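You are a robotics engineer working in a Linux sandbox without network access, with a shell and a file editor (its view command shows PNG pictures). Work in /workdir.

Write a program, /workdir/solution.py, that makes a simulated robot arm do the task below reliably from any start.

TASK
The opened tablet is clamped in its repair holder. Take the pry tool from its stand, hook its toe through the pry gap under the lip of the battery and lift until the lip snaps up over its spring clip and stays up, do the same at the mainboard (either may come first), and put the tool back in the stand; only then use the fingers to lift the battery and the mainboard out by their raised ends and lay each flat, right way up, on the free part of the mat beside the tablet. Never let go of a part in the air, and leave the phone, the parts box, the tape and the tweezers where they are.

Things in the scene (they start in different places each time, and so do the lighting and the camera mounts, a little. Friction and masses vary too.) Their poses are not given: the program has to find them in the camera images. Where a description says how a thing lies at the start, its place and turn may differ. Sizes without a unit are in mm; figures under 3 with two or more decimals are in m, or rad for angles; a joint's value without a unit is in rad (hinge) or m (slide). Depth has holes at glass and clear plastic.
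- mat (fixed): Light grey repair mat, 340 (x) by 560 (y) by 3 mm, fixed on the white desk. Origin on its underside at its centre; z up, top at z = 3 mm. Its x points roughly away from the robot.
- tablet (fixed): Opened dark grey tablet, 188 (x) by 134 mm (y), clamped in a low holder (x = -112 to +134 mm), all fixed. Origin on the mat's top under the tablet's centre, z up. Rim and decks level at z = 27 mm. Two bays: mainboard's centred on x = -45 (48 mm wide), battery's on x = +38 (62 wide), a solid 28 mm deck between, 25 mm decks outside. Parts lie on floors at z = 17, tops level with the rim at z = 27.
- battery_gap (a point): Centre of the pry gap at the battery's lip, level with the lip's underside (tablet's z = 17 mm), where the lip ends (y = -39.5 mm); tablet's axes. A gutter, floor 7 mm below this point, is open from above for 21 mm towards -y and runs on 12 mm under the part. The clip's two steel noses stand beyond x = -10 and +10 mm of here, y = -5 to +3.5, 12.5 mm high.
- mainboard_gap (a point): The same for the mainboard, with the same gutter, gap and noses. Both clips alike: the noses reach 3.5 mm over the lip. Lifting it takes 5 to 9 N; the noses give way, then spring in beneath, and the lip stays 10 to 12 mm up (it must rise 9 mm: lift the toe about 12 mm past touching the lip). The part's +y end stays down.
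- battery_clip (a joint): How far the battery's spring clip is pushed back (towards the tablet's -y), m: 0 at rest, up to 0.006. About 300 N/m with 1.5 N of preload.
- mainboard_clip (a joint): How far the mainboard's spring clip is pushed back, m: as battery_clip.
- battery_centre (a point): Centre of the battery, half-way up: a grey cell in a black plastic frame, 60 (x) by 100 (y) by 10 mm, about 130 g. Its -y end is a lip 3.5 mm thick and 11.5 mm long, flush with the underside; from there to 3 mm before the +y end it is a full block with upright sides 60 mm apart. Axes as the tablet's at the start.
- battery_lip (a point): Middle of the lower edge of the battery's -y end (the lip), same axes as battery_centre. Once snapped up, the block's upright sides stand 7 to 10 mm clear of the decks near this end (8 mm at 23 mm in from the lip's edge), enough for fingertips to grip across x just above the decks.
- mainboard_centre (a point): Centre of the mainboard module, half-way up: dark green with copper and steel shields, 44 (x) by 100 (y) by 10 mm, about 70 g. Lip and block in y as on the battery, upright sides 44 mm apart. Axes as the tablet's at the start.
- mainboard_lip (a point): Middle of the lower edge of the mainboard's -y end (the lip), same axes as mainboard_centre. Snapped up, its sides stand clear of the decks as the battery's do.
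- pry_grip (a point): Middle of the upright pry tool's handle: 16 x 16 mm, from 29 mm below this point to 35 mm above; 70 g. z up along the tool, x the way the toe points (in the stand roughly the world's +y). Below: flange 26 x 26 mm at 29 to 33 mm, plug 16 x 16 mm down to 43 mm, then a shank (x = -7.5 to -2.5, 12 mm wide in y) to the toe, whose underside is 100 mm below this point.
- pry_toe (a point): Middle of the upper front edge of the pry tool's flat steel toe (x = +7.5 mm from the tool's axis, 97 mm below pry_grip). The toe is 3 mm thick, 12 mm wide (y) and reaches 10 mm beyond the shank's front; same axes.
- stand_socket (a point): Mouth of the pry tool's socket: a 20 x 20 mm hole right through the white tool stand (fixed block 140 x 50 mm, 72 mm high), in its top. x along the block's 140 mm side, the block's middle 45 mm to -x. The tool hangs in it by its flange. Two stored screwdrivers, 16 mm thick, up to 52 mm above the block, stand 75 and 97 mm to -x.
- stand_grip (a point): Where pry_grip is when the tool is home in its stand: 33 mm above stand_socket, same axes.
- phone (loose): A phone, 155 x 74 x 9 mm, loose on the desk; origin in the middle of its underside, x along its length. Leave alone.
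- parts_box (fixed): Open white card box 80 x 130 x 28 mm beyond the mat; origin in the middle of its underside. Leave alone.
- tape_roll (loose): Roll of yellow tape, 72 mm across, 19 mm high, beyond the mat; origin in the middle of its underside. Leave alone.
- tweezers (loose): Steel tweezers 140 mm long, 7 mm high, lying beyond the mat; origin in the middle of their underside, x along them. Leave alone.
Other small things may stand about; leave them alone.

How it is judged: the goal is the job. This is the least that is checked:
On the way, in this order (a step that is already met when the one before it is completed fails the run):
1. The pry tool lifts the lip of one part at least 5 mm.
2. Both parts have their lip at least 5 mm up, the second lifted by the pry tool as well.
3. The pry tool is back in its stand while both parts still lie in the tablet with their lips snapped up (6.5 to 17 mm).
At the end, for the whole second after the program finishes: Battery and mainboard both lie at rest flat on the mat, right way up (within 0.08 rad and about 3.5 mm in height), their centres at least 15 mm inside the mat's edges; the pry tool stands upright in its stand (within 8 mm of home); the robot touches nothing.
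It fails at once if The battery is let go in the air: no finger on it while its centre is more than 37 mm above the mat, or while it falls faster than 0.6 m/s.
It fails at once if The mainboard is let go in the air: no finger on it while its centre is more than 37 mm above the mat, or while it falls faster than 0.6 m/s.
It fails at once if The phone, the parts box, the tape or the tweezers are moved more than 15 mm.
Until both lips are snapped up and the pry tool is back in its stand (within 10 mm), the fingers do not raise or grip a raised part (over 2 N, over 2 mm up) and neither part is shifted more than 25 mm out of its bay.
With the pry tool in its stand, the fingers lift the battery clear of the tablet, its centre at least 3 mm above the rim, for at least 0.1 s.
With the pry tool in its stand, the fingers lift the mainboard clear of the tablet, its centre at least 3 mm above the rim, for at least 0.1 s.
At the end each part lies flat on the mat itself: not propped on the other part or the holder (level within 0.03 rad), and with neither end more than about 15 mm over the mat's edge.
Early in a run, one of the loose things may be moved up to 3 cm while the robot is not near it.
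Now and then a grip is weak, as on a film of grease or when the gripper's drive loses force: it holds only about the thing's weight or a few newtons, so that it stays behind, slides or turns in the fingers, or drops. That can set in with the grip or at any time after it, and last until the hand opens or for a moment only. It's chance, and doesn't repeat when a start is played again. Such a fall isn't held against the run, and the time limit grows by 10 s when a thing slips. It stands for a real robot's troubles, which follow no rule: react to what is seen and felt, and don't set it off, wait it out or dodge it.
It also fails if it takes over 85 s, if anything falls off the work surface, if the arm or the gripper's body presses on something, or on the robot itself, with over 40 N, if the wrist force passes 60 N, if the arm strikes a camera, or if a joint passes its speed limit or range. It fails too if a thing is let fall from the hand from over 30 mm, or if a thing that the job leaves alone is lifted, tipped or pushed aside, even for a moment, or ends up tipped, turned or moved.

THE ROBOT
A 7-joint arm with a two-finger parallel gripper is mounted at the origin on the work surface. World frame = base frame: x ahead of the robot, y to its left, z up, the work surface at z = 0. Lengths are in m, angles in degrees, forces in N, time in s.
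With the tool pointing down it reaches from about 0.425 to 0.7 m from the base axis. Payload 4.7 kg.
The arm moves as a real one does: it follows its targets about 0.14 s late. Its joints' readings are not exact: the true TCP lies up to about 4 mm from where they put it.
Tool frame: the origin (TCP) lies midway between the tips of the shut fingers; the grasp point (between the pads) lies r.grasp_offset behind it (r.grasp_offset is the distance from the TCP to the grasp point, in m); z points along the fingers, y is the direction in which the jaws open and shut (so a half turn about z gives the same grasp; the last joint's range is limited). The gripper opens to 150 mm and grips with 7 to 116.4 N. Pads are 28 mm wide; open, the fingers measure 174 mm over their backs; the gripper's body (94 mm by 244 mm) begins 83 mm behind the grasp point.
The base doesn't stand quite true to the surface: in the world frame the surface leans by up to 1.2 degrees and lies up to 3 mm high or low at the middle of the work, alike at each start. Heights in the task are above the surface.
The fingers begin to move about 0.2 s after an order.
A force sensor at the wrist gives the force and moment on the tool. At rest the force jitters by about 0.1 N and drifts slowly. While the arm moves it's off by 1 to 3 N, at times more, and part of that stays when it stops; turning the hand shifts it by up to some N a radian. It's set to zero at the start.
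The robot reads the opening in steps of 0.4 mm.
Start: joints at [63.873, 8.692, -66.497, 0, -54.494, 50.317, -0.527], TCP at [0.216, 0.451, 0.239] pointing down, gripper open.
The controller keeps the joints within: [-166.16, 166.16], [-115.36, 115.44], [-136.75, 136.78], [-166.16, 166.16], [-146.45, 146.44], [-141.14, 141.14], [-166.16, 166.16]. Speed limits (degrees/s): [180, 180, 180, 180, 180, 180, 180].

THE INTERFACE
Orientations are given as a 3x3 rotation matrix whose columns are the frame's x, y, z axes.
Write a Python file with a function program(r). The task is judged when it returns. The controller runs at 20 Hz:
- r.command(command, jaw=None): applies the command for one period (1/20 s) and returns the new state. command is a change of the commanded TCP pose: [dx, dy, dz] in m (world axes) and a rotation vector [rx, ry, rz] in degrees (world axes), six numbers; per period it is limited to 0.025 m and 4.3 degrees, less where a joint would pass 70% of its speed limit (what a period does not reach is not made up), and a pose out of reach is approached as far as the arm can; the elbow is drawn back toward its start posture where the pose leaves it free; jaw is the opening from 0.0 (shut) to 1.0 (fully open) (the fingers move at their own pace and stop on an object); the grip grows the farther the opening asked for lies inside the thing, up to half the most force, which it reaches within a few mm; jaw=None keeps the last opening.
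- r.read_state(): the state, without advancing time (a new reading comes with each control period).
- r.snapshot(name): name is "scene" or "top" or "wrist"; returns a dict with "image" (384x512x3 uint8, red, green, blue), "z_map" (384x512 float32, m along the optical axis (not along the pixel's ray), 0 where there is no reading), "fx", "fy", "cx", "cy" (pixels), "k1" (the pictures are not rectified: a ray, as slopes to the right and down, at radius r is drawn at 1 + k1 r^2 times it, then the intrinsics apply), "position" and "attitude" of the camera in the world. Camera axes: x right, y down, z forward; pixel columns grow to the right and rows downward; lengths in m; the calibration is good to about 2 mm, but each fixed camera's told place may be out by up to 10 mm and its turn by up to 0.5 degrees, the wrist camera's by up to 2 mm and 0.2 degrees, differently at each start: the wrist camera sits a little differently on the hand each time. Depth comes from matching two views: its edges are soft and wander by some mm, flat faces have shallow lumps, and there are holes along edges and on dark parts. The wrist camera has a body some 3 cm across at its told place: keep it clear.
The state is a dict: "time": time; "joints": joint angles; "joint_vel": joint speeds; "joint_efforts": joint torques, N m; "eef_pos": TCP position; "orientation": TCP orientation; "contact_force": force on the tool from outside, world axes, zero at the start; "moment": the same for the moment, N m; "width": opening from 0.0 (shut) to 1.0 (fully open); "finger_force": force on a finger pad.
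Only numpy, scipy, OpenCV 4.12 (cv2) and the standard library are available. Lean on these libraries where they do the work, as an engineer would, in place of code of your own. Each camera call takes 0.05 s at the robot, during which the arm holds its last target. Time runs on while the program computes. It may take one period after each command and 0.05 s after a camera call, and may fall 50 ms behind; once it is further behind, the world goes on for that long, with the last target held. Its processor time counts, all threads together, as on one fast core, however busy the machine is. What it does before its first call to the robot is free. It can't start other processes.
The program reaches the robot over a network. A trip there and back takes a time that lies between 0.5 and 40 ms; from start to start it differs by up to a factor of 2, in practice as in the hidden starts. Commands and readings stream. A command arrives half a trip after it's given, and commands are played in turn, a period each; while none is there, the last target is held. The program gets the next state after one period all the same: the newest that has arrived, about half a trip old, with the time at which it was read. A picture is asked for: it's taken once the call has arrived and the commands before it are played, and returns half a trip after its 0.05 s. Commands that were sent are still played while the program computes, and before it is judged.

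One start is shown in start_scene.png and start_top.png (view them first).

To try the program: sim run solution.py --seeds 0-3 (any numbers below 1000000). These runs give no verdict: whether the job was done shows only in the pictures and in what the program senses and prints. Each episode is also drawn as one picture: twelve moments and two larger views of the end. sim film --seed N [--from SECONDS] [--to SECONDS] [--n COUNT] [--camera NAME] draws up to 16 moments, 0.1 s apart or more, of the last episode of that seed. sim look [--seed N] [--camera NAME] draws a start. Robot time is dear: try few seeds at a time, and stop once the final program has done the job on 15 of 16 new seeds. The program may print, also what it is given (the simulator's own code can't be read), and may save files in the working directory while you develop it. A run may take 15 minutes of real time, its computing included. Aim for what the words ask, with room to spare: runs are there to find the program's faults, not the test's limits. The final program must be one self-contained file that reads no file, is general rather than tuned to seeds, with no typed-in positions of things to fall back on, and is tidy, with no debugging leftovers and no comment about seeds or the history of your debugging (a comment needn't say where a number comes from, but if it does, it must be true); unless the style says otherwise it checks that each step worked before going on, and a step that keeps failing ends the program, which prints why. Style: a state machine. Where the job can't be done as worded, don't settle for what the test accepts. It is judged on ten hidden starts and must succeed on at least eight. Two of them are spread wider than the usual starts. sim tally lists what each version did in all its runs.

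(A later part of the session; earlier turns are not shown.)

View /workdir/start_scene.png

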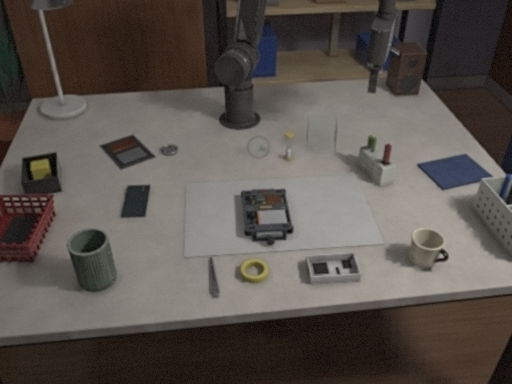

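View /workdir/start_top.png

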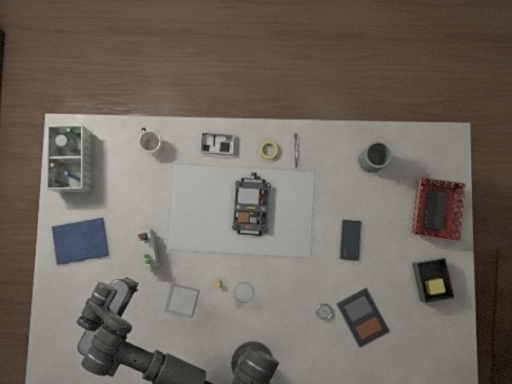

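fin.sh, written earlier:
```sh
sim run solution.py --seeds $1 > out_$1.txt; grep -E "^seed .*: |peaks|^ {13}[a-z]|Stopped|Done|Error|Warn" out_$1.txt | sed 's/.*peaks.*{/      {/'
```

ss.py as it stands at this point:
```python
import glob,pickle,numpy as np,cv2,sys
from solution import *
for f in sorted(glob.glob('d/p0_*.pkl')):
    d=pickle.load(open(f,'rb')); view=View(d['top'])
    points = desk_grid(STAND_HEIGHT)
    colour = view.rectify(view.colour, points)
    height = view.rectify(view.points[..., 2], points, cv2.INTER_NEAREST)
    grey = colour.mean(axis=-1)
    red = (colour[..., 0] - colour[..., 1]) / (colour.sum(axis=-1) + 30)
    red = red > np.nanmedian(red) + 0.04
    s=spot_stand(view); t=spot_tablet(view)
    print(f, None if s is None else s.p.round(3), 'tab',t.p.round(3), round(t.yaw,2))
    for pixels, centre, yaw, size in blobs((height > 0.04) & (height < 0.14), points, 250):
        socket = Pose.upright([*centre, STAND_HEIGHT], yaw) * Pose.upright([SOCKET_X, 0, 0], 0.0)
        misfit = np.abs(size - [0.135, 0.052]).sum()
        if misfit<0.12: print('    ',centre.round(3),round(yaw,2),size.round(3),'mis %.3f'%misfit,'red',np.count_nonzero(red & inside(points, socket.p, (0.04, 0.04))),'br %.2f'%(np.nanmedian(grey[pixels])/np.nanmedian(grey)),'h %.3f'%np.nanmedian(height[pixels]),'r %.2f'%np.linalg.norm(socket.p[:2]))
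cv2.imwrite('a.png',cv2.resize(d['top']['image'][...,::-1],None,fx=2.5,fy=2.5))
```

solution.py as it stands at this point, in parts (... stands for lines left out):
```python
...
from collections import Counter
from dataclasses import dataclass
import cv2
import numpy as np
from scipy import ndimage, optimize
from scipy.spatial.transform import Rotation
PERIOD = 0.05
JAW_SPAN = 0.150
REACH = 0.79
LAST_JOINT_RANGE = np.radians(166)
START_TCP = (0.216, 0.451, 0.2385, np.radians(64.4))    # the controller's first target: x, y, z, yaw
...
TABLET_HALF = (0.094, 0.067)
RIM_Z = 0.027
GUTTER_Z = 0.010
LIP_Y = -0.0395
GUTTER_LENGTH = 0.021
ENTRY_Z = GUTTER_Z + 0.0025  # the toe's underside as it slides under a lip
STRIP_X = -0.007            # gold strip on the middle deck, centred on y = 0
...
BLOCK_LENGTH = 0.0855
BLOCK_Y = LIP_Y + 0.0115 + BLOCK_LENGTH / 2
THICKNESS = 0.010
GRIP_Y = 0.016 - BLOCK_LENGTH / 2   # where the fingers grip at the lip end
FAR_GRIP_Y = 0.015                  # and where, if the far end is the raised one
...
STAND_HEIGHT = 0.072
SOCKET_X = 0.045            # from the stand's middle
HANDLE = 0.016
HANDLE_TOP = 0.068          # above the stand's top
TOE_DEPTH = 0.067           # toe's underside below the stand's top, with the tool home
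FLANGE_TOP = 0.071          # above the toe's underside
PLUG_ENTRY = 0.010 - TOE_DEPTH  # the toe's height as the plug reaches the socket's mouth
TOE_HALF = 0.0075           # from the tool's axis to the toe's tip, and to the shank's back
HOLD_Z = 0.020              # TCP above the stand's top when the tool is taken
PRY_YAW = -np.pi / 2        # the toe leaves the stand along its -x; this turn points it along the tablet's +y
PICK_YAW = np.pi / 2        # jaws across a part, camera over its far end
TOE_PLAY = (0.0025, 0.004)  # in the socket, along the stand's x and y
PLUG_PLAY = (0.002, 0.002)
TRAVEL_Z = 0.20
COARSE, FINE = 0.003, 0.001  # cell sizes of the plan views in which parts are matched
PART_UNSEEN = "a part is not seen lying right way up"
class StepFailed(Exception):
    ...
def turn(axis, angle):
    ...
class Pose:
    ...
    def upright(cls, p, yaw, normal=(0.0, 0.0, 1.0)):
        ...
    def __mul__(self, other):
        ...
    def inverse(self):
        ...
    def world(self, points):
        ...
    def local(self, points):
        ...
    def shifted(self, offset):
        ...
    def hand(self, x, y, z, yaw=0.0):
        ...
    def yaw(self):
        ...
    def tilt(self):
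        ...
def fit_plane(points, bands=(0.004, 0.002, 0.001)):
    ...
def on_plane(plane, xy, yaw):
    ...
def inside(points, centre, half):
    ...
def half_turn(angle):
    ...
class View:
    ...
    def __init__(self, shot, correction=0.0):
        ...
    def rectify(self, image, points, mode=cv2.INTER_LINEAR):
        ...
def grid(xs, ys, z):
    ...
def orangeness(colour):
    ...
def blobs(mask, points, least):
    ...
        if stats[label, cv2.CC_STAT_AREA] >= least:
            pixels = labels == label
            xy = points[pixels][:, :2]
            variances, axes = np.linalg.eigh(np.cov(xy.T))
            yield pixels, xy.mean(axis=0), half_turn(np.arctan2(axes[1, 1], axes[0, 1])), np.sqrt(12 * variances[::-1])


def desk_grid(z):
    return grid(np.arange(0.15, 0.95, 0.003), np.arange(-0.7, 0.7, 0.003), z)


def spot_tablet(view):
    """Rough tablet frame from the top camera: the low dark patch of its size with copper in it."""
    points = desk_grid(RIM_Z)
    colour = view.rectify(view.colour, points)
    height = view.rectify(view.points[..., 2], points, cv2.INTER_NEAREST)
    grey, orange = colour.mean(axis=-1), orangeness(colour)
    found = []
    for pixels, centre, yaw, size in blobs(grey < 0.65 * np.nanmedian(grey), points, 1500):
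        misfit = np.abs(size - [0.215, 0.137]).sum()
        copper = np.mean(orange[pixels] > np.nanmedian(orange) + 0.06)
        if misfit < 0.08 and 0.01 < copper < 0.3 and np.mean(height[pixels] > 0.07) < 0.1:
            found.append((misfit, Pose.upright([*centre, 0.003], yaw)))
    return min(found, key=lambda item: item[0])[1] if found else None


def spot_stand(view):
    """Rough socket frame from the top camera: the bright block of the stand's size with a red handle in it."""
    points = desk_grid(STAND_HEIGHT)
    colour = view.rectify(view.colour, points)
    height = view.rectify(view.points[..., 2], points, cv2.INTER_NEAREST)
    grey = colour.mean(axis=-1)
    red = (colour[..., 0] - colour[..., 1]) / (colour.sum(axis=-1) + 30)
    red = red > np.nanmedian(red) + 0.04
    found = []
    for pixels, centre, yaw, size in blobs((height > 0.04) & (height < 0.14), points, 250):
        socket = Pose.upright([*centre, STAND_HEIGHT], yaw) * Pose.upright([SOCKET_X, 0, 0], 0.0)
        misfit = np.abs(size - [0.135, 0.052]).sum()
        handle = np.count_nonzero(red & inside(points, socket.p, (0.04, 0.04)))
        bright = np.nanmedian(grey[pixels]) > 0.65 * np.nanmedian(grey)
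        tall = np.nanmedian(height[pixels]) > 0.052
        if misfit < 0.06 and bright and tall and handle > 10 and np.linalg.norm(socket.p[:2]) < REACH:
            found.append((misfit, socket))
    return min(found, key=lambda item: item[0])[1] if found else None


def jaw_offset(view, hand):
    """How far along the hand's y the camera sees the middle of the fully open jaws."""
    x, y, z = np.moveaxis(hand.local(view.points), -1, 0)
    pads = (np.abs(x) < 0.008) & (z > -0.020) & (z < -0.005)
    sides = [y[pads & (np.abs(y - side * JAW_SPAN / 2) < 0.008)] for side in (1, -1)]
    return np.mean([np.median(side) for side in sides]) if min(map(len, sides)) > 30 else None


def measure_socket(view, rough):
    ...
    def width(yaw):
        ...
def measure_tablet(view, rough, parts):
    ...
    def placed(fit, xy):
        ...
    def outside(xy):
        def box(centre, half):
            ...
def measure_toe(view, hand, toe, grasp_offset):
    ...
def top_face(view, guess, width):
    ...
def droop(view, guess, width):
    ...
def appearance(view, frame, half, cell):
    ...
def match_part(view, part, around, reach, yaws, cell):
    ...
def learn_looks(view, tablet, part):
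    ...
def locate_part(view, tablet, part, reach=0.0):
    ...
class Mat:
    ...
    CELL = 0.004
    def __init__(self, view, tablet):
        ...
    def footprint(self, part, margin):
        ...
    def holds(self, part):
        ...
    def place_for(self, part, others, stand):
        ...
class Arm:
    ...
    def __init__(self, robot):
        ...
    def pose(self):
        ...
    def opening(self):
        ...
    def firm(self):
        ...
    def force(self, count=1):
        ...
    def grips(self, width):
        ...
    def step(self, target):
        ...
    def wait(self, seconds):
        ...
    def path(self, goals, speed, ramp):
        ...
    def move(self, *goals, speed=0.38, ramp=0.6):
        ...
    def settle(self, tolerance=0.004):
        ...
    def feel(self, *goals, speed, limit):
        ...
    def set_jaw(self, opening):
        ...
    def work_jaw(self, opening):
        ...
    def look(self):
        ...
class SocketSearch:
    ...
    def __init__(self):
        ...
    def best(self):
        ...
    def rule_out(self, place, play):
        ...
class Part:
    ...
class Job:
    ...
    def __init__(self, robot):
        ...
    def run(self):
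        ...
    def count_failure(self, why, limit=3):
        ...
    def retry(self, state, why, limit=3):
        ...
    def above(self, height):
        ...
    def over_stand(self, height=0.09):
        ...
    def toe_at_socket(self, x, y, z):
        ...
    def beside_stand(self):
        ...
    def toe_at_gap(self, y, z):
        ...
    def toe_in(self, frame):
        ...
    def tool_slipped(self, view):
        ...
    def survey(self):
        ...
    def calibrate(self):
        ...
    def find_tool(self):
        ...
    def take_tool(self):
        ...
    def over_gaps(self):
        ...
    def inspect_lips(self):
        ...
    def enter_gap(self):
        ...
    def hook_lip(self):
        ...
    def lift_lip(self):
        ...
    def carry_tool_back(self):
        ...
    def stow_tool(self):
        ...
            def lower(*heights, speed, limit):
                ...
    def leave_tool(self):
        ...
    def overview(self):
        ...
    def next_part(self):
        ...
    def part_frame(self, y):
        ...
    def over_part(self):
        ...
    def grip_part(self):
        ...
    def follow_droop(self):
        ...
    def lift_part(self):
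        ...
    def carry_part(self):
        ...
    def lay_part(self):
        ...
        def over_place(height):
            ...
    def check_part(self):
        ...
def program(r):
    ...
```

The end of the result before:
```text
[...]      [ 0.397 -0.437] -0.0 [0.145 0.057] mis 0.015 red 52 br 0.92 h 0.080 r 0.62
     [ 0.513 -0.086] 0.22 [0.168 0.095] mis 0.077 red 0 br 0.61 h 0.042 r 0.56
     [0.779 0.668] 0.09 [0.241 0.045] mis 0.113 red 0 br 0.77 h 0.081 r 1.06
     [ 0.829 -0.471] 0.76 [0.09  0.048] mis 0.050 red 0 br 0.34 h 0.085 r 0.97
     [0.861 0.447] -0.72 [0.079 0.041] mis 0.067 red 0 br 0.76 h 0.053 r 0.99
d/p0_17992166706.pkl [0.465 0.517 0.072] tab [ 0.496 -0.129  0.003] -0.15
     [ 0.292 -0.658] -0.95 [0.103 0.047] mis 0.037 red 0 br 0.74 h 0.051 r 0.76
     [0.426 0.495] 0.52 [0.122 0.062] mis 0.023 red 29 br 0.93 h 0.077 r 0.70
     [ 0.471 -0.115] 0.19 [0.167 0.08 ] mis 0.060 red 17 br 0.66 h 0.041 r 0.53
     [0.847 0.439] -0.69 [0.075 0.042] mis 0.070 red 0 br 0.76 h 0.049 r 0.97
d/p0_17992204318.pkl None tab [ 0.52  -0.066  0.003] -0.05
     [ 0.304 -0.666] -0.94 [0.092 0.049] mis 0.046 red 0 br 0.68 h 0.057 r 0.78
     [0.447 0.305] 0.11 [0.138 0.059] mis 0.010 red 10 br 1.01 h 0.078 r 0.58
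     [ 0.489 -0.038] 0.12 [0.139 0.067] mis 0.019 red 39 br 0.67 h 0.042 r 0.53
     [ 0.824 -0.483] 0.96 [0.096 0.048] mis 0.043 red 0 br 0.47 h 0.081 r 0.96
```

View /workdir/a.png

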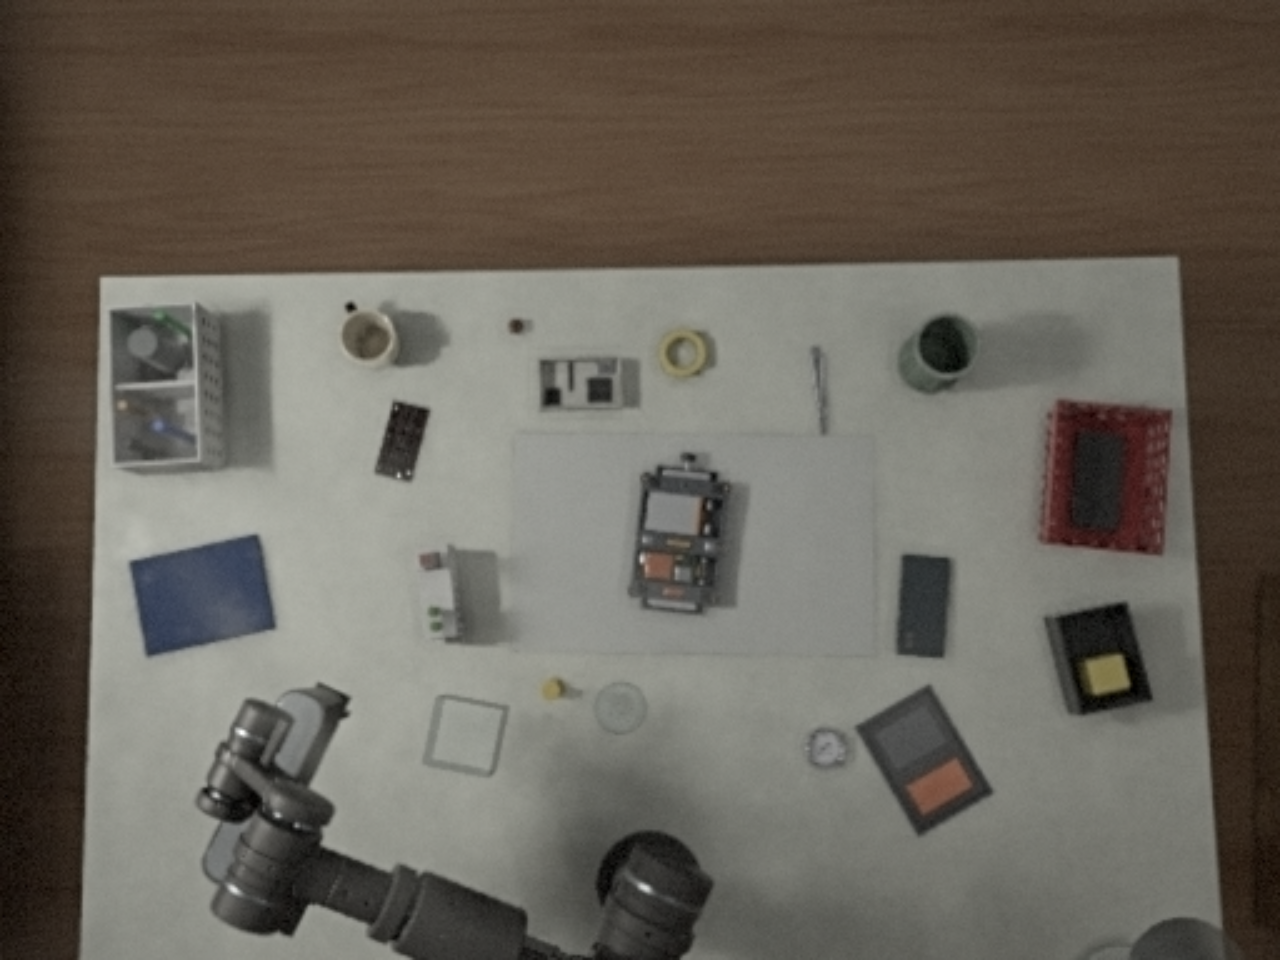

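```bash
cd /workdir; cp solution.py sol_v15of16.py; python3 - <<'E'
s=open('solution.py').read()
old=s[s.index("def desk_grid(z):"):s.index("def jaw_offset(")]
new='''def desk_plan(view, z):
    """A grid of points over the desk at height z, with the colour and the height above the desk seen at each."""
    points = grid(np.arange(0.15, 0.95, 0.003), np.arange(-0.7, 0.7, 0.003), z)
    seen = view.points[::4, ::4]
    desk = seen[inside(seen, (0.55, 0), (0.35, 0.65)) & (np.abs(seen[..., 2]) < 0.04)]
    plane = fit_plane(desk, (0.015, 0.008))
    height = view.points[..., 2] - view.points[..., :2] @ plane[:2] - plane[2]
    return points, view.rectify(view.colour, points), view.rectify(height, points, cv2.INTER_NEAREST)


def spot_tablet(view):
    """Rough tablet frame from the top camera: the low dark patch of its size with copper in it."""
    points, colour, height = desk_plan(view, RIM_Z)
    grey, orange = colour.mean(axis=-1), orangeness(colour)
    found = []
    for pixels, centre, yaw, size in blobs(grey < 0.65 * np.nanmedian(grey), points, 1500):
        misfit = np.abs(size - [0.215, 0.137]).sum()
        copper = np.mean(orange[pixels] > np.nanmedian(orange) + 0.06)
        if misfit < 0.08 and 0.01 < copper < 0.3 and np.mean(height[pixels] > 0.07) < 0.1:
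            found.append((misfit, Pose.upright([*centre, 0.003], yaw)))
    return min(found, key=lambda item: item[0])[1] if found else None


def spot_stand(view):
    """Rough socket frame from the top camera: the bright block of the stand's size, best one with a red handle."""
    points, colour, height = desk_plan(view, STAND_HEIGHT)
    grey = colour.mean(axis=-1)
    red = (colour[..., 0] - colour[..., 1]) / (colour.sum(axis=-1) + 30)
    red = red > np.nanmedian(red) + 0.03
    found = []
    for pixels, centre, yaw, size in blobs((height > 0.04) & (height < 0.14), points, 250):
        socket = Pose.upright([*centre, STAND_HEIGHT], yaw) * Pose.upright([SOCKET_X, 0, 0], 0.0)
        misfit = np.abs(size - [0.135, 0.052]).sum()
        if np.count_nonzero(red & inside(points, socket.p, (0.04, 0.04))) < 5:
            misfit += 0.025
        bright = np.nanmedian(grey[pixels]) > 0.65 * np.nanmedian(grey)
        tall = np.nanmedian(height[pixels]) > 0.055
        if misfit < 0.06 and bright and tall and np.linalg.norm(socket.p[:2]) < REACH:
            found.append((misfit, socket))
    return min(found, key=lambda item: item[0])[1] if found else None


'''
open('solution.py','w').write(s.replace(old,new))
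s=open('ss.py').read()
a=s.index("    points = desk_grid"); b=s.index("    grey =")
s=s[:a]+"    points,colour,height=desk_plan(view,STAND_HEIGHT)\n"+s[b:]
s=s.replace("+ 0.04\n","+ 0.03\n").replace("misfit<0.12","misfit<0.07")
s=s.replace("    s=spot_stand(view); t=spot_tablet(view)","""    import time; t0=time.process_time(); s=spot_stand(view); t=spot_tablet(view); dt=time.process_time()-t0
    p2,c2,h2=desk_plan(view,RIM_Z); g2=c2.mean(-1); o2=orangeness(c2)
    for px,c,y,sz in blobs(g2<0.65*np.nanmedian(g2),p2,1500):
        m=np.abs(sz-[0.215,0.137]).sum()
        if m<0.1: print('   T',c.round(2),'mis %.3f cop %.3f hi %.2f medh %.3f'%(m,np.mean(o2[px]>np.nanmedian(o2)+0.06),np.mean(h2[px]>0.07),np.nanmedian(h2[px])), 'dt %.2f'%dt)""")
open('ss.py','w').write(s)
E
python3 ss.py
```

```text
   T [ 0.2  -0.39] mis 0.097 cop 0.092 hi 0.00 medh 0.002 dt 0.10
   T [0.21 0.58] mis 0.045 cop 0.000 hi 0.75 medh 0.612 dt 0.10
   T [ 0.32 -0.65] mis 0.073 cop 0.218 hi 0.00 medh 0.016 dt 0.10
   T [0.45 0.11] mis 0.006 cop 0.126 hi 0.00 medh 0.024 dt 0.10
   T [0.44 0.65] mis 0.094 cop 0.000 hi 0.00 medh 0.009 dt 0.10
   T [ 0.59 -0.65] mis 0.037 cop 0.653 hi 0.00 medh 0.018 dt 0.10
d/p0_17992166267.pkl [ 0.468 -0.443  0.072] tab [0.455 0.106 0.003] -0.04
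     [ 0.424 -0.449] 0.15 [0.132 0.048] mis 0.006 red 69 br 0.85 h 0.075 r 0.64
     [0.682 0.683] 0.11 [0.109 0.028] mis 0.050 red 0 br 0.89 h 0.068 r 1.00
     [ 0.756 -0.395] 0.6 [0.085 0.036] mis 0.067 red 0 br 0.49 h 0.079 r 0.88
   T [ 0.21 -0.41] mis 0.083 cop 0.140 hi 0.00 medh 0.006 dt 0.09
   T [0.46 0.64] mis 0.084 cop 0.000 hi 0.00 medh 0.009 dt 0.09
   T [ 0.6  -0.66] mis 0.063 cop 0.695 hi 0.00 medh 0.013 dt 0.09
   T [ 0.65 -0.04] mis 0.016 cop 0.106 hi 0.00 medh 0.027 dt 0.09
d/p0_17992166270.pkl [0.434 0.489 0.072] tab [ 0.648 -0.037  0.003] 0.06
     [0.393 0.469] 0.46 [0.134 0.059] mis 0.008 red 65 br 1.00 h 0.066 r 0.65
     [ 0.792 -0.461] -0.96 [0.124 0.093] mis 0.052 red 0 br 0.66 h 0.072 r 0.96
   T [0.45 0.63] mis 0.068 cop 0.000 hi 0.00 medh 0.006 dt 0.10
   T [ 0.6  -0.13] mis 0.011 cop 0.108 hi 0.00 medh 0.022 dt 0.10
   T [ 0.6  -0.67] mis 0.083 cop 0.780 hi 0.00 medh 0.022 dt 0.10
d/p0_17992166271.pkl [0.47  0.355 0.072] tab [ 0.596 -0.129  0.003] -0.2
     [0.428 0.372] -0.37 [0.133 0.055] mis 0.004 red 70 br 1.02 h 0.067 r 0.59
   T [ 0.22 -0.41] mis 0.077 cop 0.078 hi 0.00 medh 0.003 dt 0.10
   T [0.47 0.64] mis 0.084 cop 0.000 hi 0.00 medh 0.004 dt 0.10
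   T [0.51 0.02] mis 0.008 cop 0.109 hi 0.00 medh 0.022 dt 0.10
   T [ 0.62 -0.66] mis 0.055 cop 0.734 hi 0.00 medh 0.022 dt 0.10
d/p0_17992166276.pkl [ 0.575 -0.423  0.072] tab [0.512 0.015 0.003] -0.33
     [ 0.535 -0.403] -0.47 [0.129 0.053] mis 0.007 red 87 br 0.98 h 0.070 r 0.71
     [ 0.833 -0.484] 0.73 [0.08  0.049] mis 0.058 red 0 br 0.30 h 0.082 r 0.98
   T [ 0.21 -0.42] mis 0.086 cop 0.130 hi 0.00 medh 0.002 dt 0.10
   T [ 0.56 -0.08] mis 0.009 cop 0.080 hi 0.00 medh 0.026 dt 0.10
   T [ 0.61 -0.66] mis 0.071 cop 0.715 hi 0.00 medh 0.012 dt 0.10
d/p0_17992166598.pkl [0.61  0.327 0.072] tab [ 0.561 -0.079  0.003] 0.08
     [0.566 0.317] 0.22 [0.147 0.045] mis 0.019 red 42 br 1.08 h 0.068 r 0.69
     [0.718 0.657] 0.07 [0.173 0.043] mis 0.047 red 0 br 0.85 h 0.068 r 1.01
     [ 0.814 -0.492] 0.71 [0.087 0.033] mis 0.067 red 0 br 0.37 h 0.078 r 0.97
   T [ 0.2 -0.4] mis 0.099 cop 0.088 hi 0.00 medh 0.001 dt 0.11
   T [ 0.45 -0.08] mis 0.012 cop 0.109 hi 0.00 medh 0.025 dt 0.11
   T [0.45 0.64] mis 0.080 cop 0.000 hi 0.00 medh 0.008 dt 0.11
   T [ 0.59 -0.66] mis 0.063 cop 0.701 hi 0.00 medh 0.019 dt 0.11
d/p0_17992166600.pkl [ 0.478 -0.416  0.072] tab [ 0.45  -0.08   0.003] -0.27
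     [ 0.435 -0.427] 0.23 [0.136 0.057] mis 0.006 red 76 br 0.94 h 0.063 r 0.63
     [ 0.756 -0.417] 0.57 [0.09  0.039] mis 0.058 red 0 br 0.67 h 0.080 r 0.89
     [ 0.806 -0.48 ] 0.77 [0.101 0.04 ] mis 0.047 red 0 br 0.40 h 0.080 r 0.95
   T [ 0.21 -0.41] mis 0.086 cop 0.128 hi 0.00 medh 0.001 dt 0.09
   T [0.46 0.64] mis 0.073 cop 0.000 hi 0.00 medh 0.004 dt 0.09
   T [0.52 0.06] mis 0.011 cop 0.095 hi 0.00 medh 0.024 dt 0.09
   T [ 0.6  -0.66] mis 0.065 cop 0.751 hi 0.00 medh 0.019 dt 0.09
d/p0_17992166637.pkl [0.489 0.466 0.072] tab [0.518 0.064 0.003] -0.02
     [0.445 0.473] -0.15 [0.122 0.054] mis 0.015 red 69 br 0.88 h 0.066 r 0.68
     [ 0.817 -0.492] 0.84 [0.088 0.036] mis 0.063 red 0 br 0.35 h 0.088 r 0.96
   T [ 0.22 -0.4 ] mis 0.081 cop 0.069 hi 0.00 medh 0.001 dt 0.10
   T [0.22 0.57] mis 0.025 cop 0.000 hi 0.67 medh 0.613 dt 0.10
   T [0.47 0.64] mis 0.080 cop 0.000 hi 0.00 medh 0.007 dt 0.10
   T [ 0.62 -0.66] mis 0.068 cop 0.692 hi 0.00 medh 0.021 dt 0.10
   T [0.62 0.12] mis 0.009 cop 0.097 hi 0.00 medh 0.024 dt 0.10
d/p0_17992166647.pkl [ 0.583 -0.296  0.072] tab [0.618 0.116 0.003] -0.26
     [ 0.539 -0.306] 0.23 [0.121 0.052] mis 0.015 red 83 br 0.96 h 0.069 r 0.65
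     [0.826 0.67 ] 0.12 [0.185 0.038] mis 0.064 red 0 br 0.76 h 0.069 r 1.10
     [ 0.771 -0.427] 0.84 [0.094 0.039] mis 0.055 red 0 br 0.59 h 0.074 r 0.89
     [ 0.829 -0.474] 0.95 [0.082 0.039] mis 0.066 red 0 br 0.28 h 0.083 r 0.96
   T [ 0.21 -0.4 ] mis 0.095 cop 0.057 hi 0.00 medh -0.003 dt 0.08
   T [0.46 0.64] mis 0.088 cop 0.000 hi 0.00 medh 0.011 dt 0.08
   T [ 0.55 -0.11] mis 0.008 cop 0.078 hi 0.00 medh 0.024 dt 0.08
   T [ 0.6  -0.66] mis 0.054 cop 0.690 hi 0.00 medh 0.017 dt 0.08
d/p0_17992166650.pkl [ 0.481 -0.472  0.072] tab [ 0.546 -0.115  0.003] -0.3
     [ 0.438 -0.486] 0.33 [0.135 0.056] mis 0.004 red 82 br 0.98 h 0.067 r 0.67
   T [0.26 0.51] mis 0.096 cop 0.000 hi 0.53 medh 0.441 dt 0.09
   T [0.43 0.64] mis 0.080 cop 0.000 hi 0.00 medh 0.005 dt 0.09
   T [ 0.55 -0.  ] mis 0.007 cop 0.097 hi 0.00 medh 0.019 dt 0.09
   T [ 0.59 -0.66] mis 0.066 cop 0.723 hi 0.00 medh 0.017 dt 0.09
d/p0_17992166651.pkl [0.415 0.51  0.072] tab [ 0.546 -0.003  0.003] -0.29
     [0.372 0.497] 0.29 [0.138 0.052] mis 0.003 red 60 br 0.85 h 0.068 r 0.66
     [ 0.783 -0.453] -0.6 [0.109 0.091] mis 0.065 red 0 br 0.42 h 0.066 r 0.95
   T [ 0.21 -0.4 ] mis 0.084 cop 0.165 hi 0.00 medh -0.001 dt 0.09
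   T [0.21 0.57] mis 0.037 cop 0.000 hi 0.80 medh 0.607 dt 0.09
   T [ 0.33 -0.65] mis 0.071 cop 0.197 hi 0.00 medh 0.015 dt 0.09
   T [0.46 0.64] mis 0.075 cop 0.000 hi 0.00 medh 0.003 dt 0.09
   T [0.54 0.06] mis 0.012 cop 0.122 hi 0.00 medh 0.021 dt 0.09
   T [ 0.6  -0.65] mis 0.051 cop 0.616 hi 0.00 medh 0.015 dt 0.09
d/p0_17992166681.pkl [0.526 0.489 0.072] tab [0.544 0.055 0.003] -0.26
     [0.482 0.5  ] -0.24 [0.128 0.049] mis 0.010 red 74 br 0.96 h 0.068 r 0.72
     [ 0.799 -0.444] -0.91 [0.141 0.092] mis 0.046 red 0 br 0.52 h 0.081 r 0.96
   T [ 0.22 -0.4 ] mis 0.078 cop 0.081 hi 0.00 medh 0.002 dt 0.09
   T [0.22 0.57] mis 0.027 cop 0.000 hi 0.81 medh 0.606 dt 0.09
   T [0.47 0.64] mis 0.088 cop 0.000 hi 0.00 medh 0.007 dt 0.09
   T [ 0.52 -0.11] mis 0.010 cop 0.089 hi 0.00 medh 0.025 dt 0.09
   T [ 0.62 -0.66] mis 0.068 cop 0.639 hi 0.00 medh 0.018 dt 0.09
d/p0_17992166697.pkl [ 0.443 -0.436  0.072] tab [ 0.517 -0.109  0.003] 0.05
     [ 0.398 -0.437] 0.03 [0.138 0.046] mis 0.009 red 75 br 0.92 h 0.071 r 0.62
     [ 0.83  -0.473] 0.72 [0.09  0.046] mis 0.052 red 0 br 0.35 h 0.080 r 0.97
   T [ 0.21 -0.4 ] mis 0.089 cop 0.113 hi 0.00 medh 0.003 dt 0.08
   T [0.21 0.57] mis 0.048 cop 0.000 hi 0.81 medh 0.613 dt 0.08
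   T [0.45 0.64] mis 0.086 cop 0.000 hi 0.00 medh 0.007 dt 0.08
   T [ 0.5  -0.13] mis 0.002 cop 0.080 hi 0.00 medh 0.025 dt 0.08
   T [ 0.59 -0.66] mis 0.065 cop 0.615 hi 0.00 medh 0.015 dt 0.08
d/p0_17992166706.pkl [0.465 0.517 0.072] tab [ 0.496 -0.129  0.003] -0.15
     [0.426 0.495] 0.53 [0.117 0.054] mis 0.020 red 46 br 0.92 h 0.068 r 0.70
   T [ 0.21 -0.41] mis 0.092 cop 0.063 hi 0.00 medh 0.000 dt 0.09
   T [0.46 0.64] mis 0.077 cop 0.000 hi 0.00 medh 0.009 dt 0.09
   T [ 0.52 -0.07] mis 0.032 cop 0.089 hi 0.00 medh 0.026 dt 0.09
   T [ 0.6  -0.66] mis 0.060 cop 0.739 hi 0.00 medh 0.019 dt 0.09
d/p0_17992204318.pkl [0.491 0.312 0.072] tab [ 0.52  -0.066  0.003] -0.05
     [0.446 0.306] 0.13 [0.138 0.056] mis 0.006 red 23 br 1.02 h 0.073 r 0.58
     [ 0.824 -0.482] 0.95 [0.095 0.046] mis 0.045 red 0 br 0.46 h 0.078 r 0.96
```

```bash
cd /workdir; cat > st.py <<'E'
import glob,pickle,numpy as np,cv2,sys
from solution import *
ims=[]
for f in sorted(glob.glob('d/p0_*.pkl')):
    d=pickle.load(open(f,'rb')); view=View(d['top'])
    t=spot_tablet(view)
    p2,c2,h2=desk_plan(view,RIM_Z); g2=c2.mean(-1); o2=orangeness(c2)
    row=[]
    for name,m0 in (('dark',g2<0.65*np.nanmedian(g2)),('un',(g2<0.65*np.nanmedian(g2))|(np.abs(h2-0.028)<0.009))):
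      for px,c,y,sz in blobs(m0,p2,1500):
        m=np.abs(sz-[0.215,0.137]).sum()
        if np.linalg.norm(c-t.p[:2])<0.05: print(name,c.round(3),round(y,3),sz.round(3),'mis %.3f cop %.3f medh %.3f'%(m,np.mean(o2[px]>np.nanmedian(o2)+0.06),np.nanmedian(h2[px])),end=' | ')
        elif m<0.06 and name=='un': print('[other',c.round(2),'%.3f'%m,'cop %.2f h %.3f]'%(np.mean(o2[px]>np.nanmedian(o2)+0.06),np.nanmedian(h2[px])),end=' ')
    print()
E
python3 st.py
```

```text
dark [0.455 0.106] -0.039 [0.212 0.134] mis 0.006 cop 0.126 medh 0.024 | [other [0.21 0.58] 0.044 cop 0.00 h 0.612] un [0.461 0.106] -0.009 [0.225 0.133] mis 0.015 cop 0.119 medh 0.024 | [other [ 0.59 -0.65] 0.048 cop 0.60 h 0.019] 
dark [ 0.648 -0.037] 0.061 [0.205 0.131] mis 0.016 cop 0.106 medh 0.027 | un [ 0.651 -0.033] 0.063 [0.212 0.138] mis 0.004 cop 0.097 medh 0.026 | 
dark [ 0.596 -0.129] -0.202 [0.207 0.134] mis 0.011 cop 0.108 medh 0.022 | un [ 0.61 -0.13] -0.191 [0.237 0.134] mis 0.025 cop 0.092 medh 0.022 | 
dark [0.512 0.015] -0.332 [0.219 0.141] mis 0.008 cop 0.109 medh 0.022 | un [0.513 0.017] -0.332 [0.22  0.146] mis 0.013 cop 0.105 medh 0.022 | 
dark [ 0.561 -0.079] 0.077 [0.22  0.133] mis 0.009 cop 0.080 medh 0.026 | un [ 0.561 -0.08 ] 0.078 [0.221 0.134] mis 0.009 cop 0.080 medh 0.026 | 
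dark [ 0.45 -0.08] -0.275 [0.204 0.138] mis 0.012 cop 0.109 medh 0.025 | un [ 0.451 -0.079] -0.314 [0.207 0.141] mis 0.012 cop 0.105 medh 0.025 | [other [ 0.59 -0.66] 0.059 cop 0.69 h 0.020] 
dark [0.518 0.064] -0.023 [0.22  0.131] mis 0.011 cop 0.095 medh 0.024 | un [0.52  0.066] 0.02 [0.224 0.135] mis 0.012 cop 0.091 medh 0.024 | 
dark [0.618 0.116] -0.263 [0.208 0.139] mis 0.009 cop 0.097 medh 0.024 | [other [0.21 0.57] 0.021 cop 0.00 h 0.613] un [0.625 0.116] -0.189 [0.223 0.14 ] mis 0.011 cop 0.089 medh 0.024 | 
dark [ 0.546 -0.115] -0.295 [0.218 0.132] mis 0.008 cop 0.078 medh 0.024 | un [ 0.546 -0.114] -0.329 [0.22  0.137] mis 0.006 cop 0.075 medh 0.024 | [other [ 0.6  -0.65] 0.055 cop 0.68 h 0.018] 
dark [ 0.546 -0.003] -0.291 [0.216 0.143] mis 0.007 cop 0.097 medh 0.019 | un [ 0.545 -0.001] -0.357 [0.221 0.146] mis 0.014 cop 0.093 medh 0.019 | 
dark [0.544 0.055] -0.26 [0.205 0.135] mis 0.012 cop 0.122 medh 0.021 | [other [0.21 0.57] 0.028 cop 0.00 h 0.607] un [0.55  0.055] -0.258 [0.218 0.134] mis 0.006 cop 0.114 medh 0.021 | [other [ 0.61 -0.65] 0.056 cop 0.60 h 0.015] 
dark [ 0.517 -0.109] 0.049 [0.205 0.138] mis 0.010 cop 0.089 medh 0.025 | [other [0.22 0.57] 0.026 cop 0.00 h 0.606] un [ 0.524 -0.105] 0.108 [0.215 0.143] mis 0.006 cop 0.081 medh 0.024 | 
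dark [ 0.496 -0.129] -0.153 [0.216 0.136] mis 0.002 cop 0.080 medh 0.025 | [other [0.21 0.57] 0.044 cop 0.00 h 0.613] un [ 0.494 -0.13 ] -0.18 [0.222 0.143] mis 0.012 cop 0.076 medh 0.024 | 
dark [ 0.52  -0.066] -0.049 [0.191 0.145] mis 0.032 cop 0.089 medh 0.026 | un [ 0.519 -0.063] -0.058 [0.212 0.146] mis 0.012 cop 0.079 medh 0.025 |
```

```bash
cd /workdir; python3 - <<'E'
s=open('solution.py').read()
old=s[s.index("    found = []\n    for pixels, centre, yaw, size in blobs(grey < 0.65"):s.index("def spot_stand(")]
new='''    dark = grey < 0.65 * np.nanmedian(grey)
    for mask in (dark, dark | (np.abs(height - 0.028) < 0.009)):    # glare can pale a piece of it
        found = []
        for pixels, centre, yaw, size in blobs(mask, points, 1500):
            misfit = np.abs(size - [0.215, 0.137]).sum()
            copper = np.mean(orange[pixels] > np.nanmedian(orange) + 0.06)
            if misfit < 0.055 and 0.01 < copper < 0.3 and 0.012 < np.nanmedian(height[pixels]) < 0.04:
                found.append((misfit, Pose.upright([*centre, 0.003], yaw)))
        if found:
            return min(found, key=lambda item: item[0])[1]
    return None


'''
open('solution.py','w').write(s.replace(old,new))
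E
python3 ss.py | grep ^d/; sh fin.sh 115-115
```

```text
d/p0_17992166267.pkl [ 0.468 -0.443  0.072] tab [0.455 0.106 0.003] -0.04
d/p0_17992166270.pkl [0.434 0.489 0.072] tab [ 0.648 -0.037  0.003] 0.06
d/p0_17992166271.pkl [0.47  0.355 0.072] tab [ 0.596 -0.129  0.003] -0.2
d/p0_17992166276.pkl [ 0.575 -0.423  0.072] tab [0.512 0.015 0.003] -0.33
d/p0_17992166598.pkl [0.61  0.327 0.072] tab [ 0.561 -0.079  0.003] 0.08
d/p0_17992166600.pkl [ 0.478 -0.416  0.072] tab [ 0.45  -0.08   0.003] -0.27
d/p0_17992166637.pkl [0.489 0.466 0.072] tab [0.518 0.064 0.003] -0.02
d/p0_17992166647.pkl [ 0.583 -0.296  0.072] tab [0.618 0.116 0.003] -0.26
d/p0_17992166650.pkl [ 0.481 -0.472  0.072] tab [ 0.546 -0.115  0.003] -0.3
d/p0_17992166651.pkl [0.415 0.51  0.072] tab [ 0.546 -0.003  0.003] -0.29
d/p0_17992166681.pkl [0.526 0.489 0.072] tab [0.544 0.055 0.003] -0.26
d/p0_17992166697.pkl [ 0.443 -0.436  0.072] tab [ 0.517 -0.109  0.003] 0.05
d/p0_17992166706.pkl [0.465 0.517 0.072] tab [ 0.496 -0.129  0.003] -0.15
d/p0_17992204318.pkl [0.491 0.312 0.072] tab [ 0.52  -0.066  0.003] -0.05
seed 115: ran (55.48 s, 0.18 s of it while the program computed)
      {'wrist_N': 11.05, 'joint_speed': 0.44}
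    Done: both parts lie on the mat and the pry tool is in its stand.
seed 115 drawn, picture: /workdir/pics/film_62_115.png
```

```bash
cd /workdir; md5sum solution.py; sh fin.sh 200-207; sh fin.sh 208-215
```

```text
7277fdf2bfc209be33afb481ed976329  solution.py
seed 200: ran (61.14 s, 0.28 s of it while the program computed)
      {'wrist_N': 10.2, 'joint_speed': 0.51}
    Done: both parts lie on the mat and the pry tool is in its stand.
seed 201: ran (57.89 s, 0.34 s of it while the program computed)
      {'wrist_N': 13.07, 'joint_speed': 0.51}
    Done: both parts lie on the mat and the pry tool is in its stand.
seed 202: ran (57.32 s, 0.27 s of it while the program computed)
      {'wrist_N': 14.84, 'joint_speed': 0.45}
    Done: both parts lie on the mat and the pry tool is in its stand.
seed 203: ran (55.44 s, 0.45 s of it while the program computed)
      {'wrist_N': 12.33, 'joint_speed': 0.44}
    Done: both parts lie on the mat and the pry tool is in its stand.
seed 204: ran (55.68 s, 0.41 s of it while the program computed)
      {'wrist_N': 9.41, 'joint_speed': 0.45}
    Done: both parts lie on the mat and the pry tool is in its stand.
seed 205: ran (57.32 s, 0.21 s of it while the program computed)
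      {'wrist_N': 12.28, 'joint_speed': 0.45}
    Done: both parts lie on the mat and the pry tool is in its stand.
seed 206: ran (58.04 s, 0.35 s of it while the program computed)
      {'wrist_N': 10.78, 'joint_speed': 0.45}
    Done: both parts lie on the mat and the pry tool is in its stand.
seed 207: ran (59.08 s, 0.42 s of it while the program computed)
      {'wrist_N': 12.16, 'joint_speed': 0.52}
    Done: both parts lie on the mat and the pry tool is in its stand.
seed 200 drawn, picture: /workdir/pics/film_70_200.png
seed 201 drawn, picture: /workdir/pics/film_70_201.png
seed 202 drawn, picture: /workdir/pics/film_70_202.png
seed 203 drawn, picture: /workdir/pics/film_70_203.png
seed 204 drawn, picture: /workdir/pics/film_70_204.png
seed 205 drawn, picture: /workdir/pics/film_70_205.png
seed 206 drawn, picture: /workdir/pics/film_70_206.png
seed 207 drawn, picture: /workdir/pics/film_70_207.png
seed 208: ran (56.53 s, 0.38 s of it while the program computed)
      {'wrist_N': 13.6, 'joint_speed': 0.43}
    Done: both parts lie on the mat and the pry tool is in its stand.
seed 209: ran (58.92 s, 0.39 s of it while the program computed)
      {'wrist_N': 9.96, 'joint_speed': 0.52}
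    Done: both parts lie on the mat and the pry tool is in its stand.
seed 210: ran (59.42 s, 0.28 s of it while the program computed)
      {'wrist_N': 8.66, 'joint_speed': 0.51}
    Done: both parts lie on the mat and the pry tool is in its stand.
seed 211: ran (55.38 s, 0.29 s of it while the program computed)
      {'wrist_N': 16.31, 'joint_speed': 0.44}
    Done: both parts lie on the mat and the pry tool is in its stand.
seed 212: ran (59.41 s, 0.23 s of it while the program computed)
      {'wrist_N': 12.8, 'joint_speed': 0.54}
    Done: both parts lie on the mat and the pry tool is in its stand.
seed 213: ran (56.74 s, 0.27 s of it while the program computed)
      {'wrist_N': 12.8, 'joint_speed': 0.45}
    Done: both parts lie on the mat and the pry tool is in its stand.
seed 214: ran (69.18 s, 0.45 s of it while the program computed)
      {'wrist_N': 13.22, 'joint_speed': 0.52}
             the pry tool slipped in the fingers
    Done: both parts lie on the mat and the pry tool is in its stand.
seed 215: ran (57.76 s, 0.38 s of it while the program computed)
      {'wrist_N': 20.05, 'joint_speed': 0.44}
    Done: both parts lie on the mat and the pry tool is in its stand.
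seed 208 drawn, picture: /workdir/pics/film_78_208.png
seed 209 drawn, picture: /workdir/pics/film_78_209.png
seed 210 drawn, picture: /workdir/pics/film_78_210.png
seed 211 drawn, picture: /workdir/pics/film_78_211.png
seed 212 drawn, picture: /workdir/pics/film_78_212.png
seed 213 drawn, picture: /workdir/pics/film_78_213.png
seed 214 drawn, picture: /workdir/pics/film_78_214.png
seed 215 drawn, picture: /workdir/pics/film_78_215.png
```

```bash
cd /workdir; python3 - <<'E'
import cv2,glob,numpy as np
ims=[]
for n in range(200,216):
    im=cv2.imread(glob.glob(f'pics/film_*_{n}.png')[0])[675:,600:][120:400,90:530].copy()
    cv2.putText(im,str(n),(5,20),0,0.7,(0,0,255),2); ims.append(im)
cv2.imwrite('a.png',np.vstack([np.hstack(ims[i:i+4]) for i in range(0,16,4)]))
E
sim tally | tail -30; python3 -m pyflakes solution.py 2>&1 | head; grep -n -i -E "seed|debug|pickle|open\(" solution.py; awk 'length>120' solution.py | wc -l
```

View /workdir/a.png

View /workdir/pics/film_78_214.png

```text
versions 1-6: 26 runs
version 7, dev.py: 1 runs, on seeds 0; peak wrist force 16 N, highest fall 0 mm, largest shift of a thing to be left alone 0 mm
version 8, dev.py: 1 runs, on seeds 0; peak wrist force 11 N, highest fall 1 mm, largest shift of a thing to be left alone 0 mm
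version 9, dev.py: 3 runs, on seeds 1-3; peak wrist force 14 N, highest fall 0 mm, largest shift of a thing to be left alone 0 mm
version 10, dev.py: 8 runs, on seeds 4-11; peak wrist force 17 N, highest fall 0 mm, largest shift of a thing to be left alone 0 mm
version 11, dev.py: 1 runs, on seeds 7; peak wrist force 40 N, highest fall 15 mm, largest shift of a thing to be left alone 0 mm
version 12, dev.py: 1 runs, on seeds 9; peak wrist force 15 N, highest fall 1 mm, largest shift of a thing to be left alone 0 mm
version 13, dev.py: 1 runs, on seeds 7; peak wrist force 15 N, highest fall 10 mm, largest shift of a thing to be left alone 0 mm
version 14, dev.py: 1 runs, on seeds 9; peak wrist force 10 N, highest fall 4 mm, largest shift of a thing to be left alone 0 mm
version 15, dev.py: 1 runs, on seeds 7; peak wrist force 14 N, highest fall 9 mm, largest shift of a thing to be left alone 0 mm
version 16, dev.py: 1 runs, on seeds 12; peak wrist force 26 N, highest fall 11 mm, largest shift of a thing to be left alone 0 mm
version 17, solution.py: 16 runs, on seeds 100-115; peak wrist force 15 N, highest fall 0 mm, largest shift of a thing to be left alone 0 mm
version 18, solution.py as it stands: 17 runs, on seeds 115,200-215; peak wrist force 20 N, highest fall 0 mm, largest shift of a thing to be left alone 0 mm
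0
```

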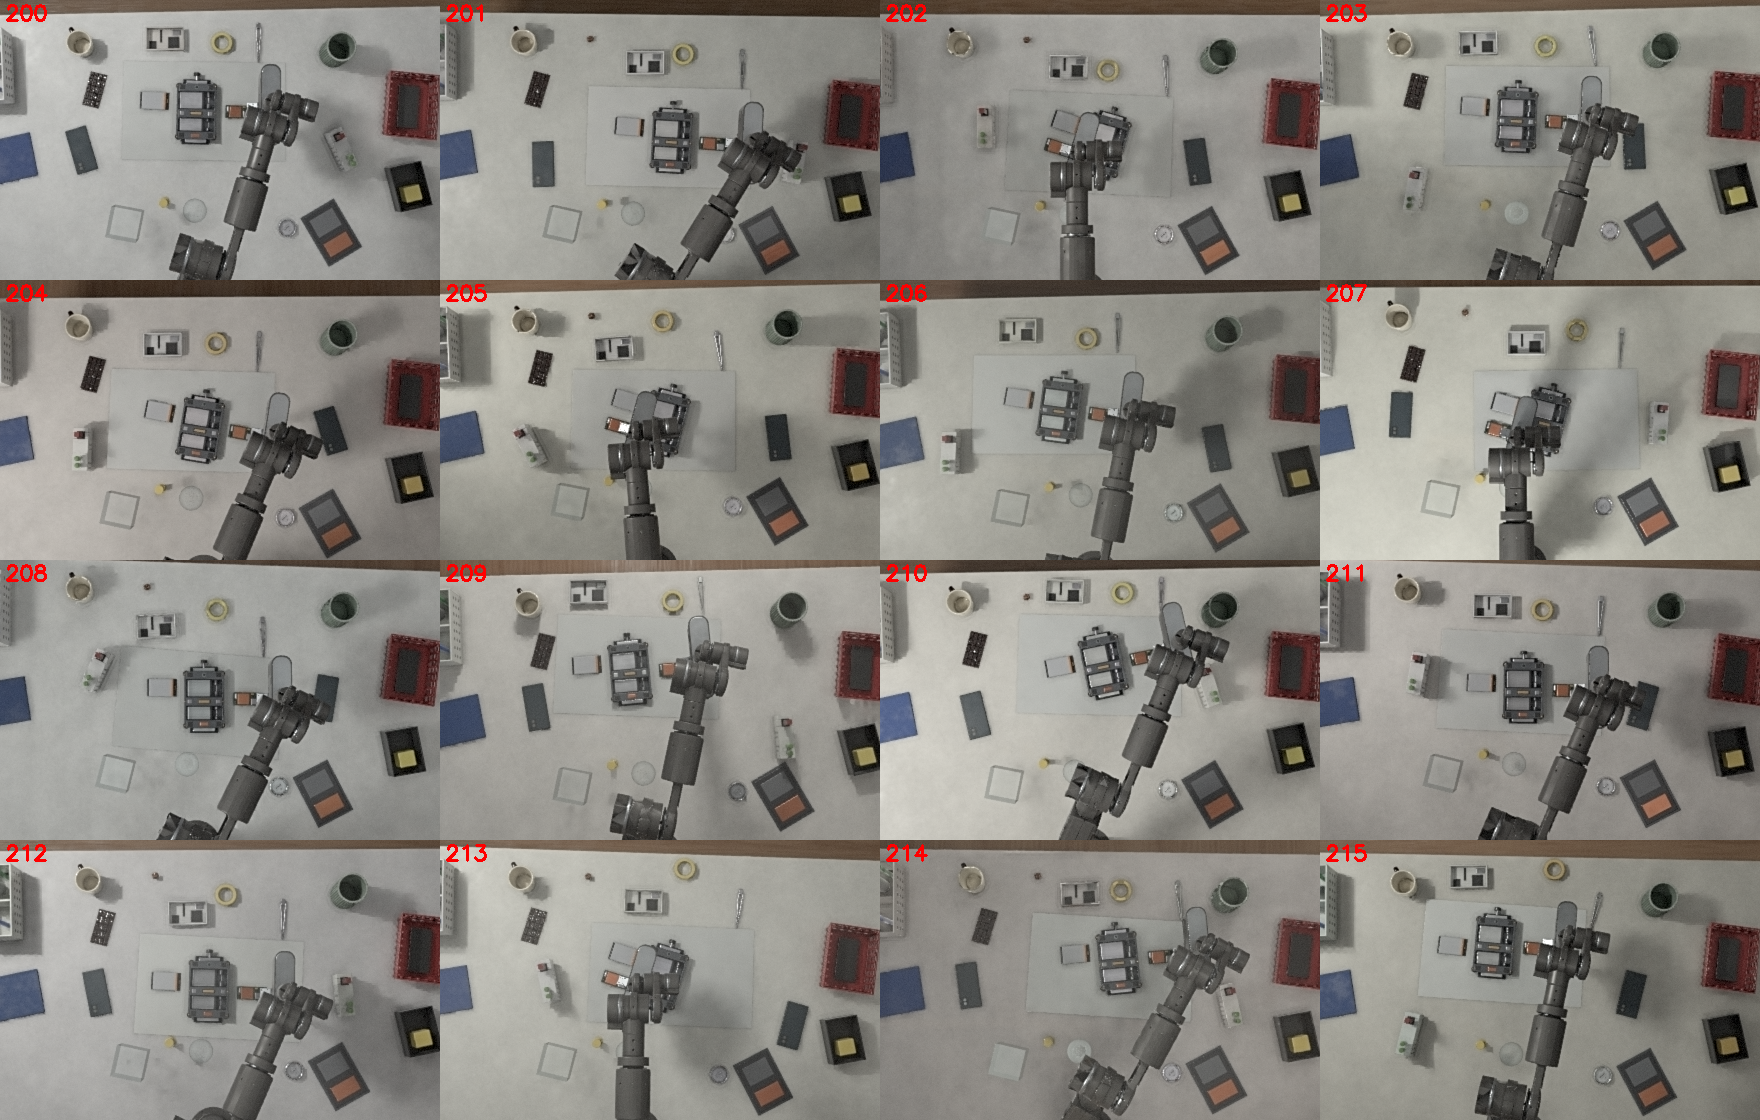

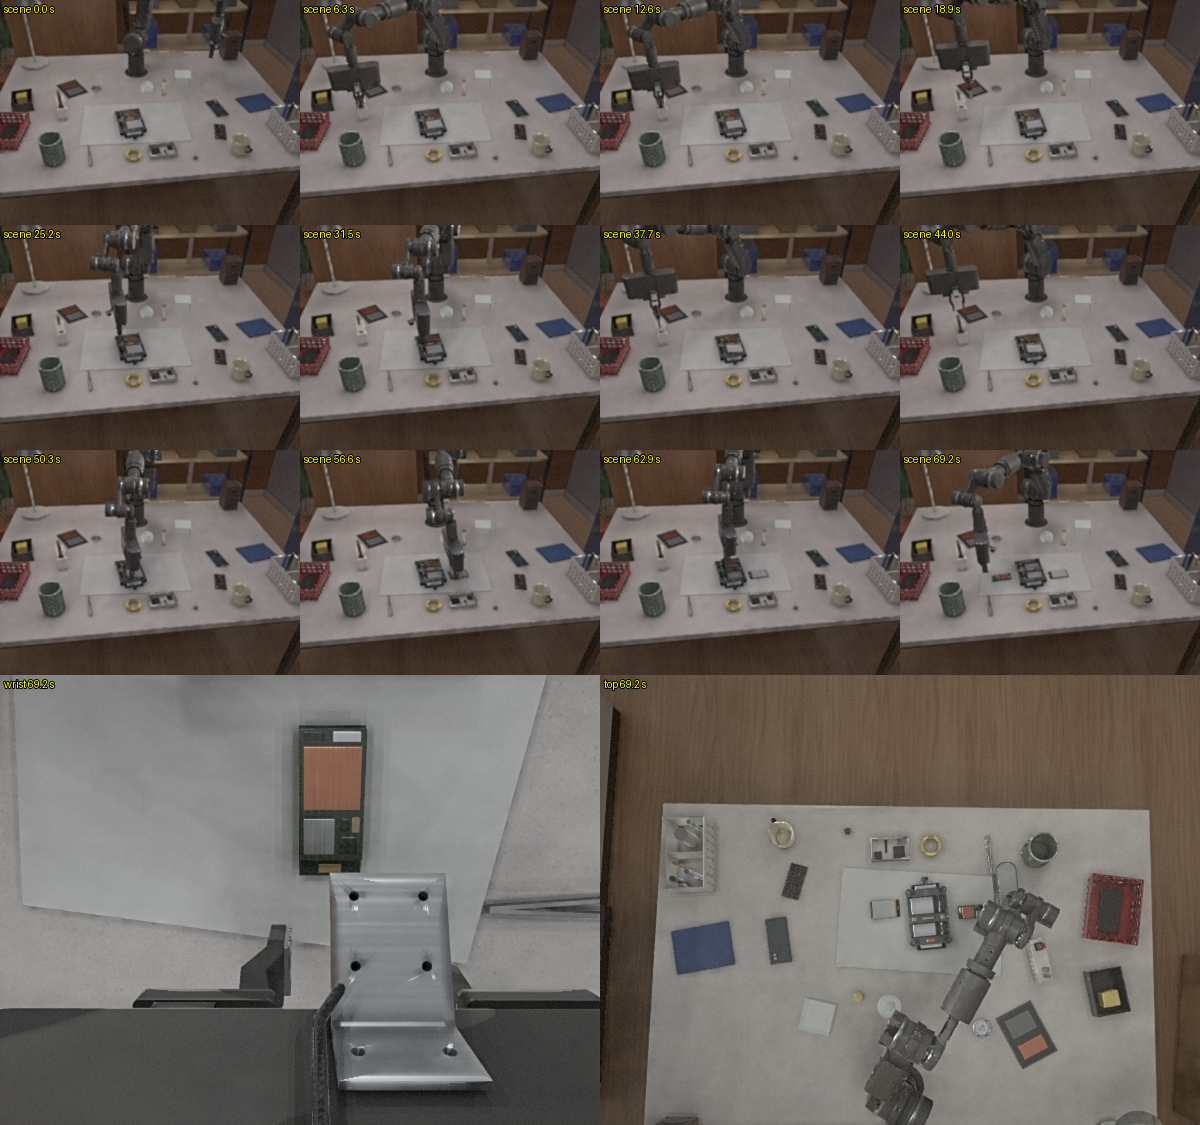

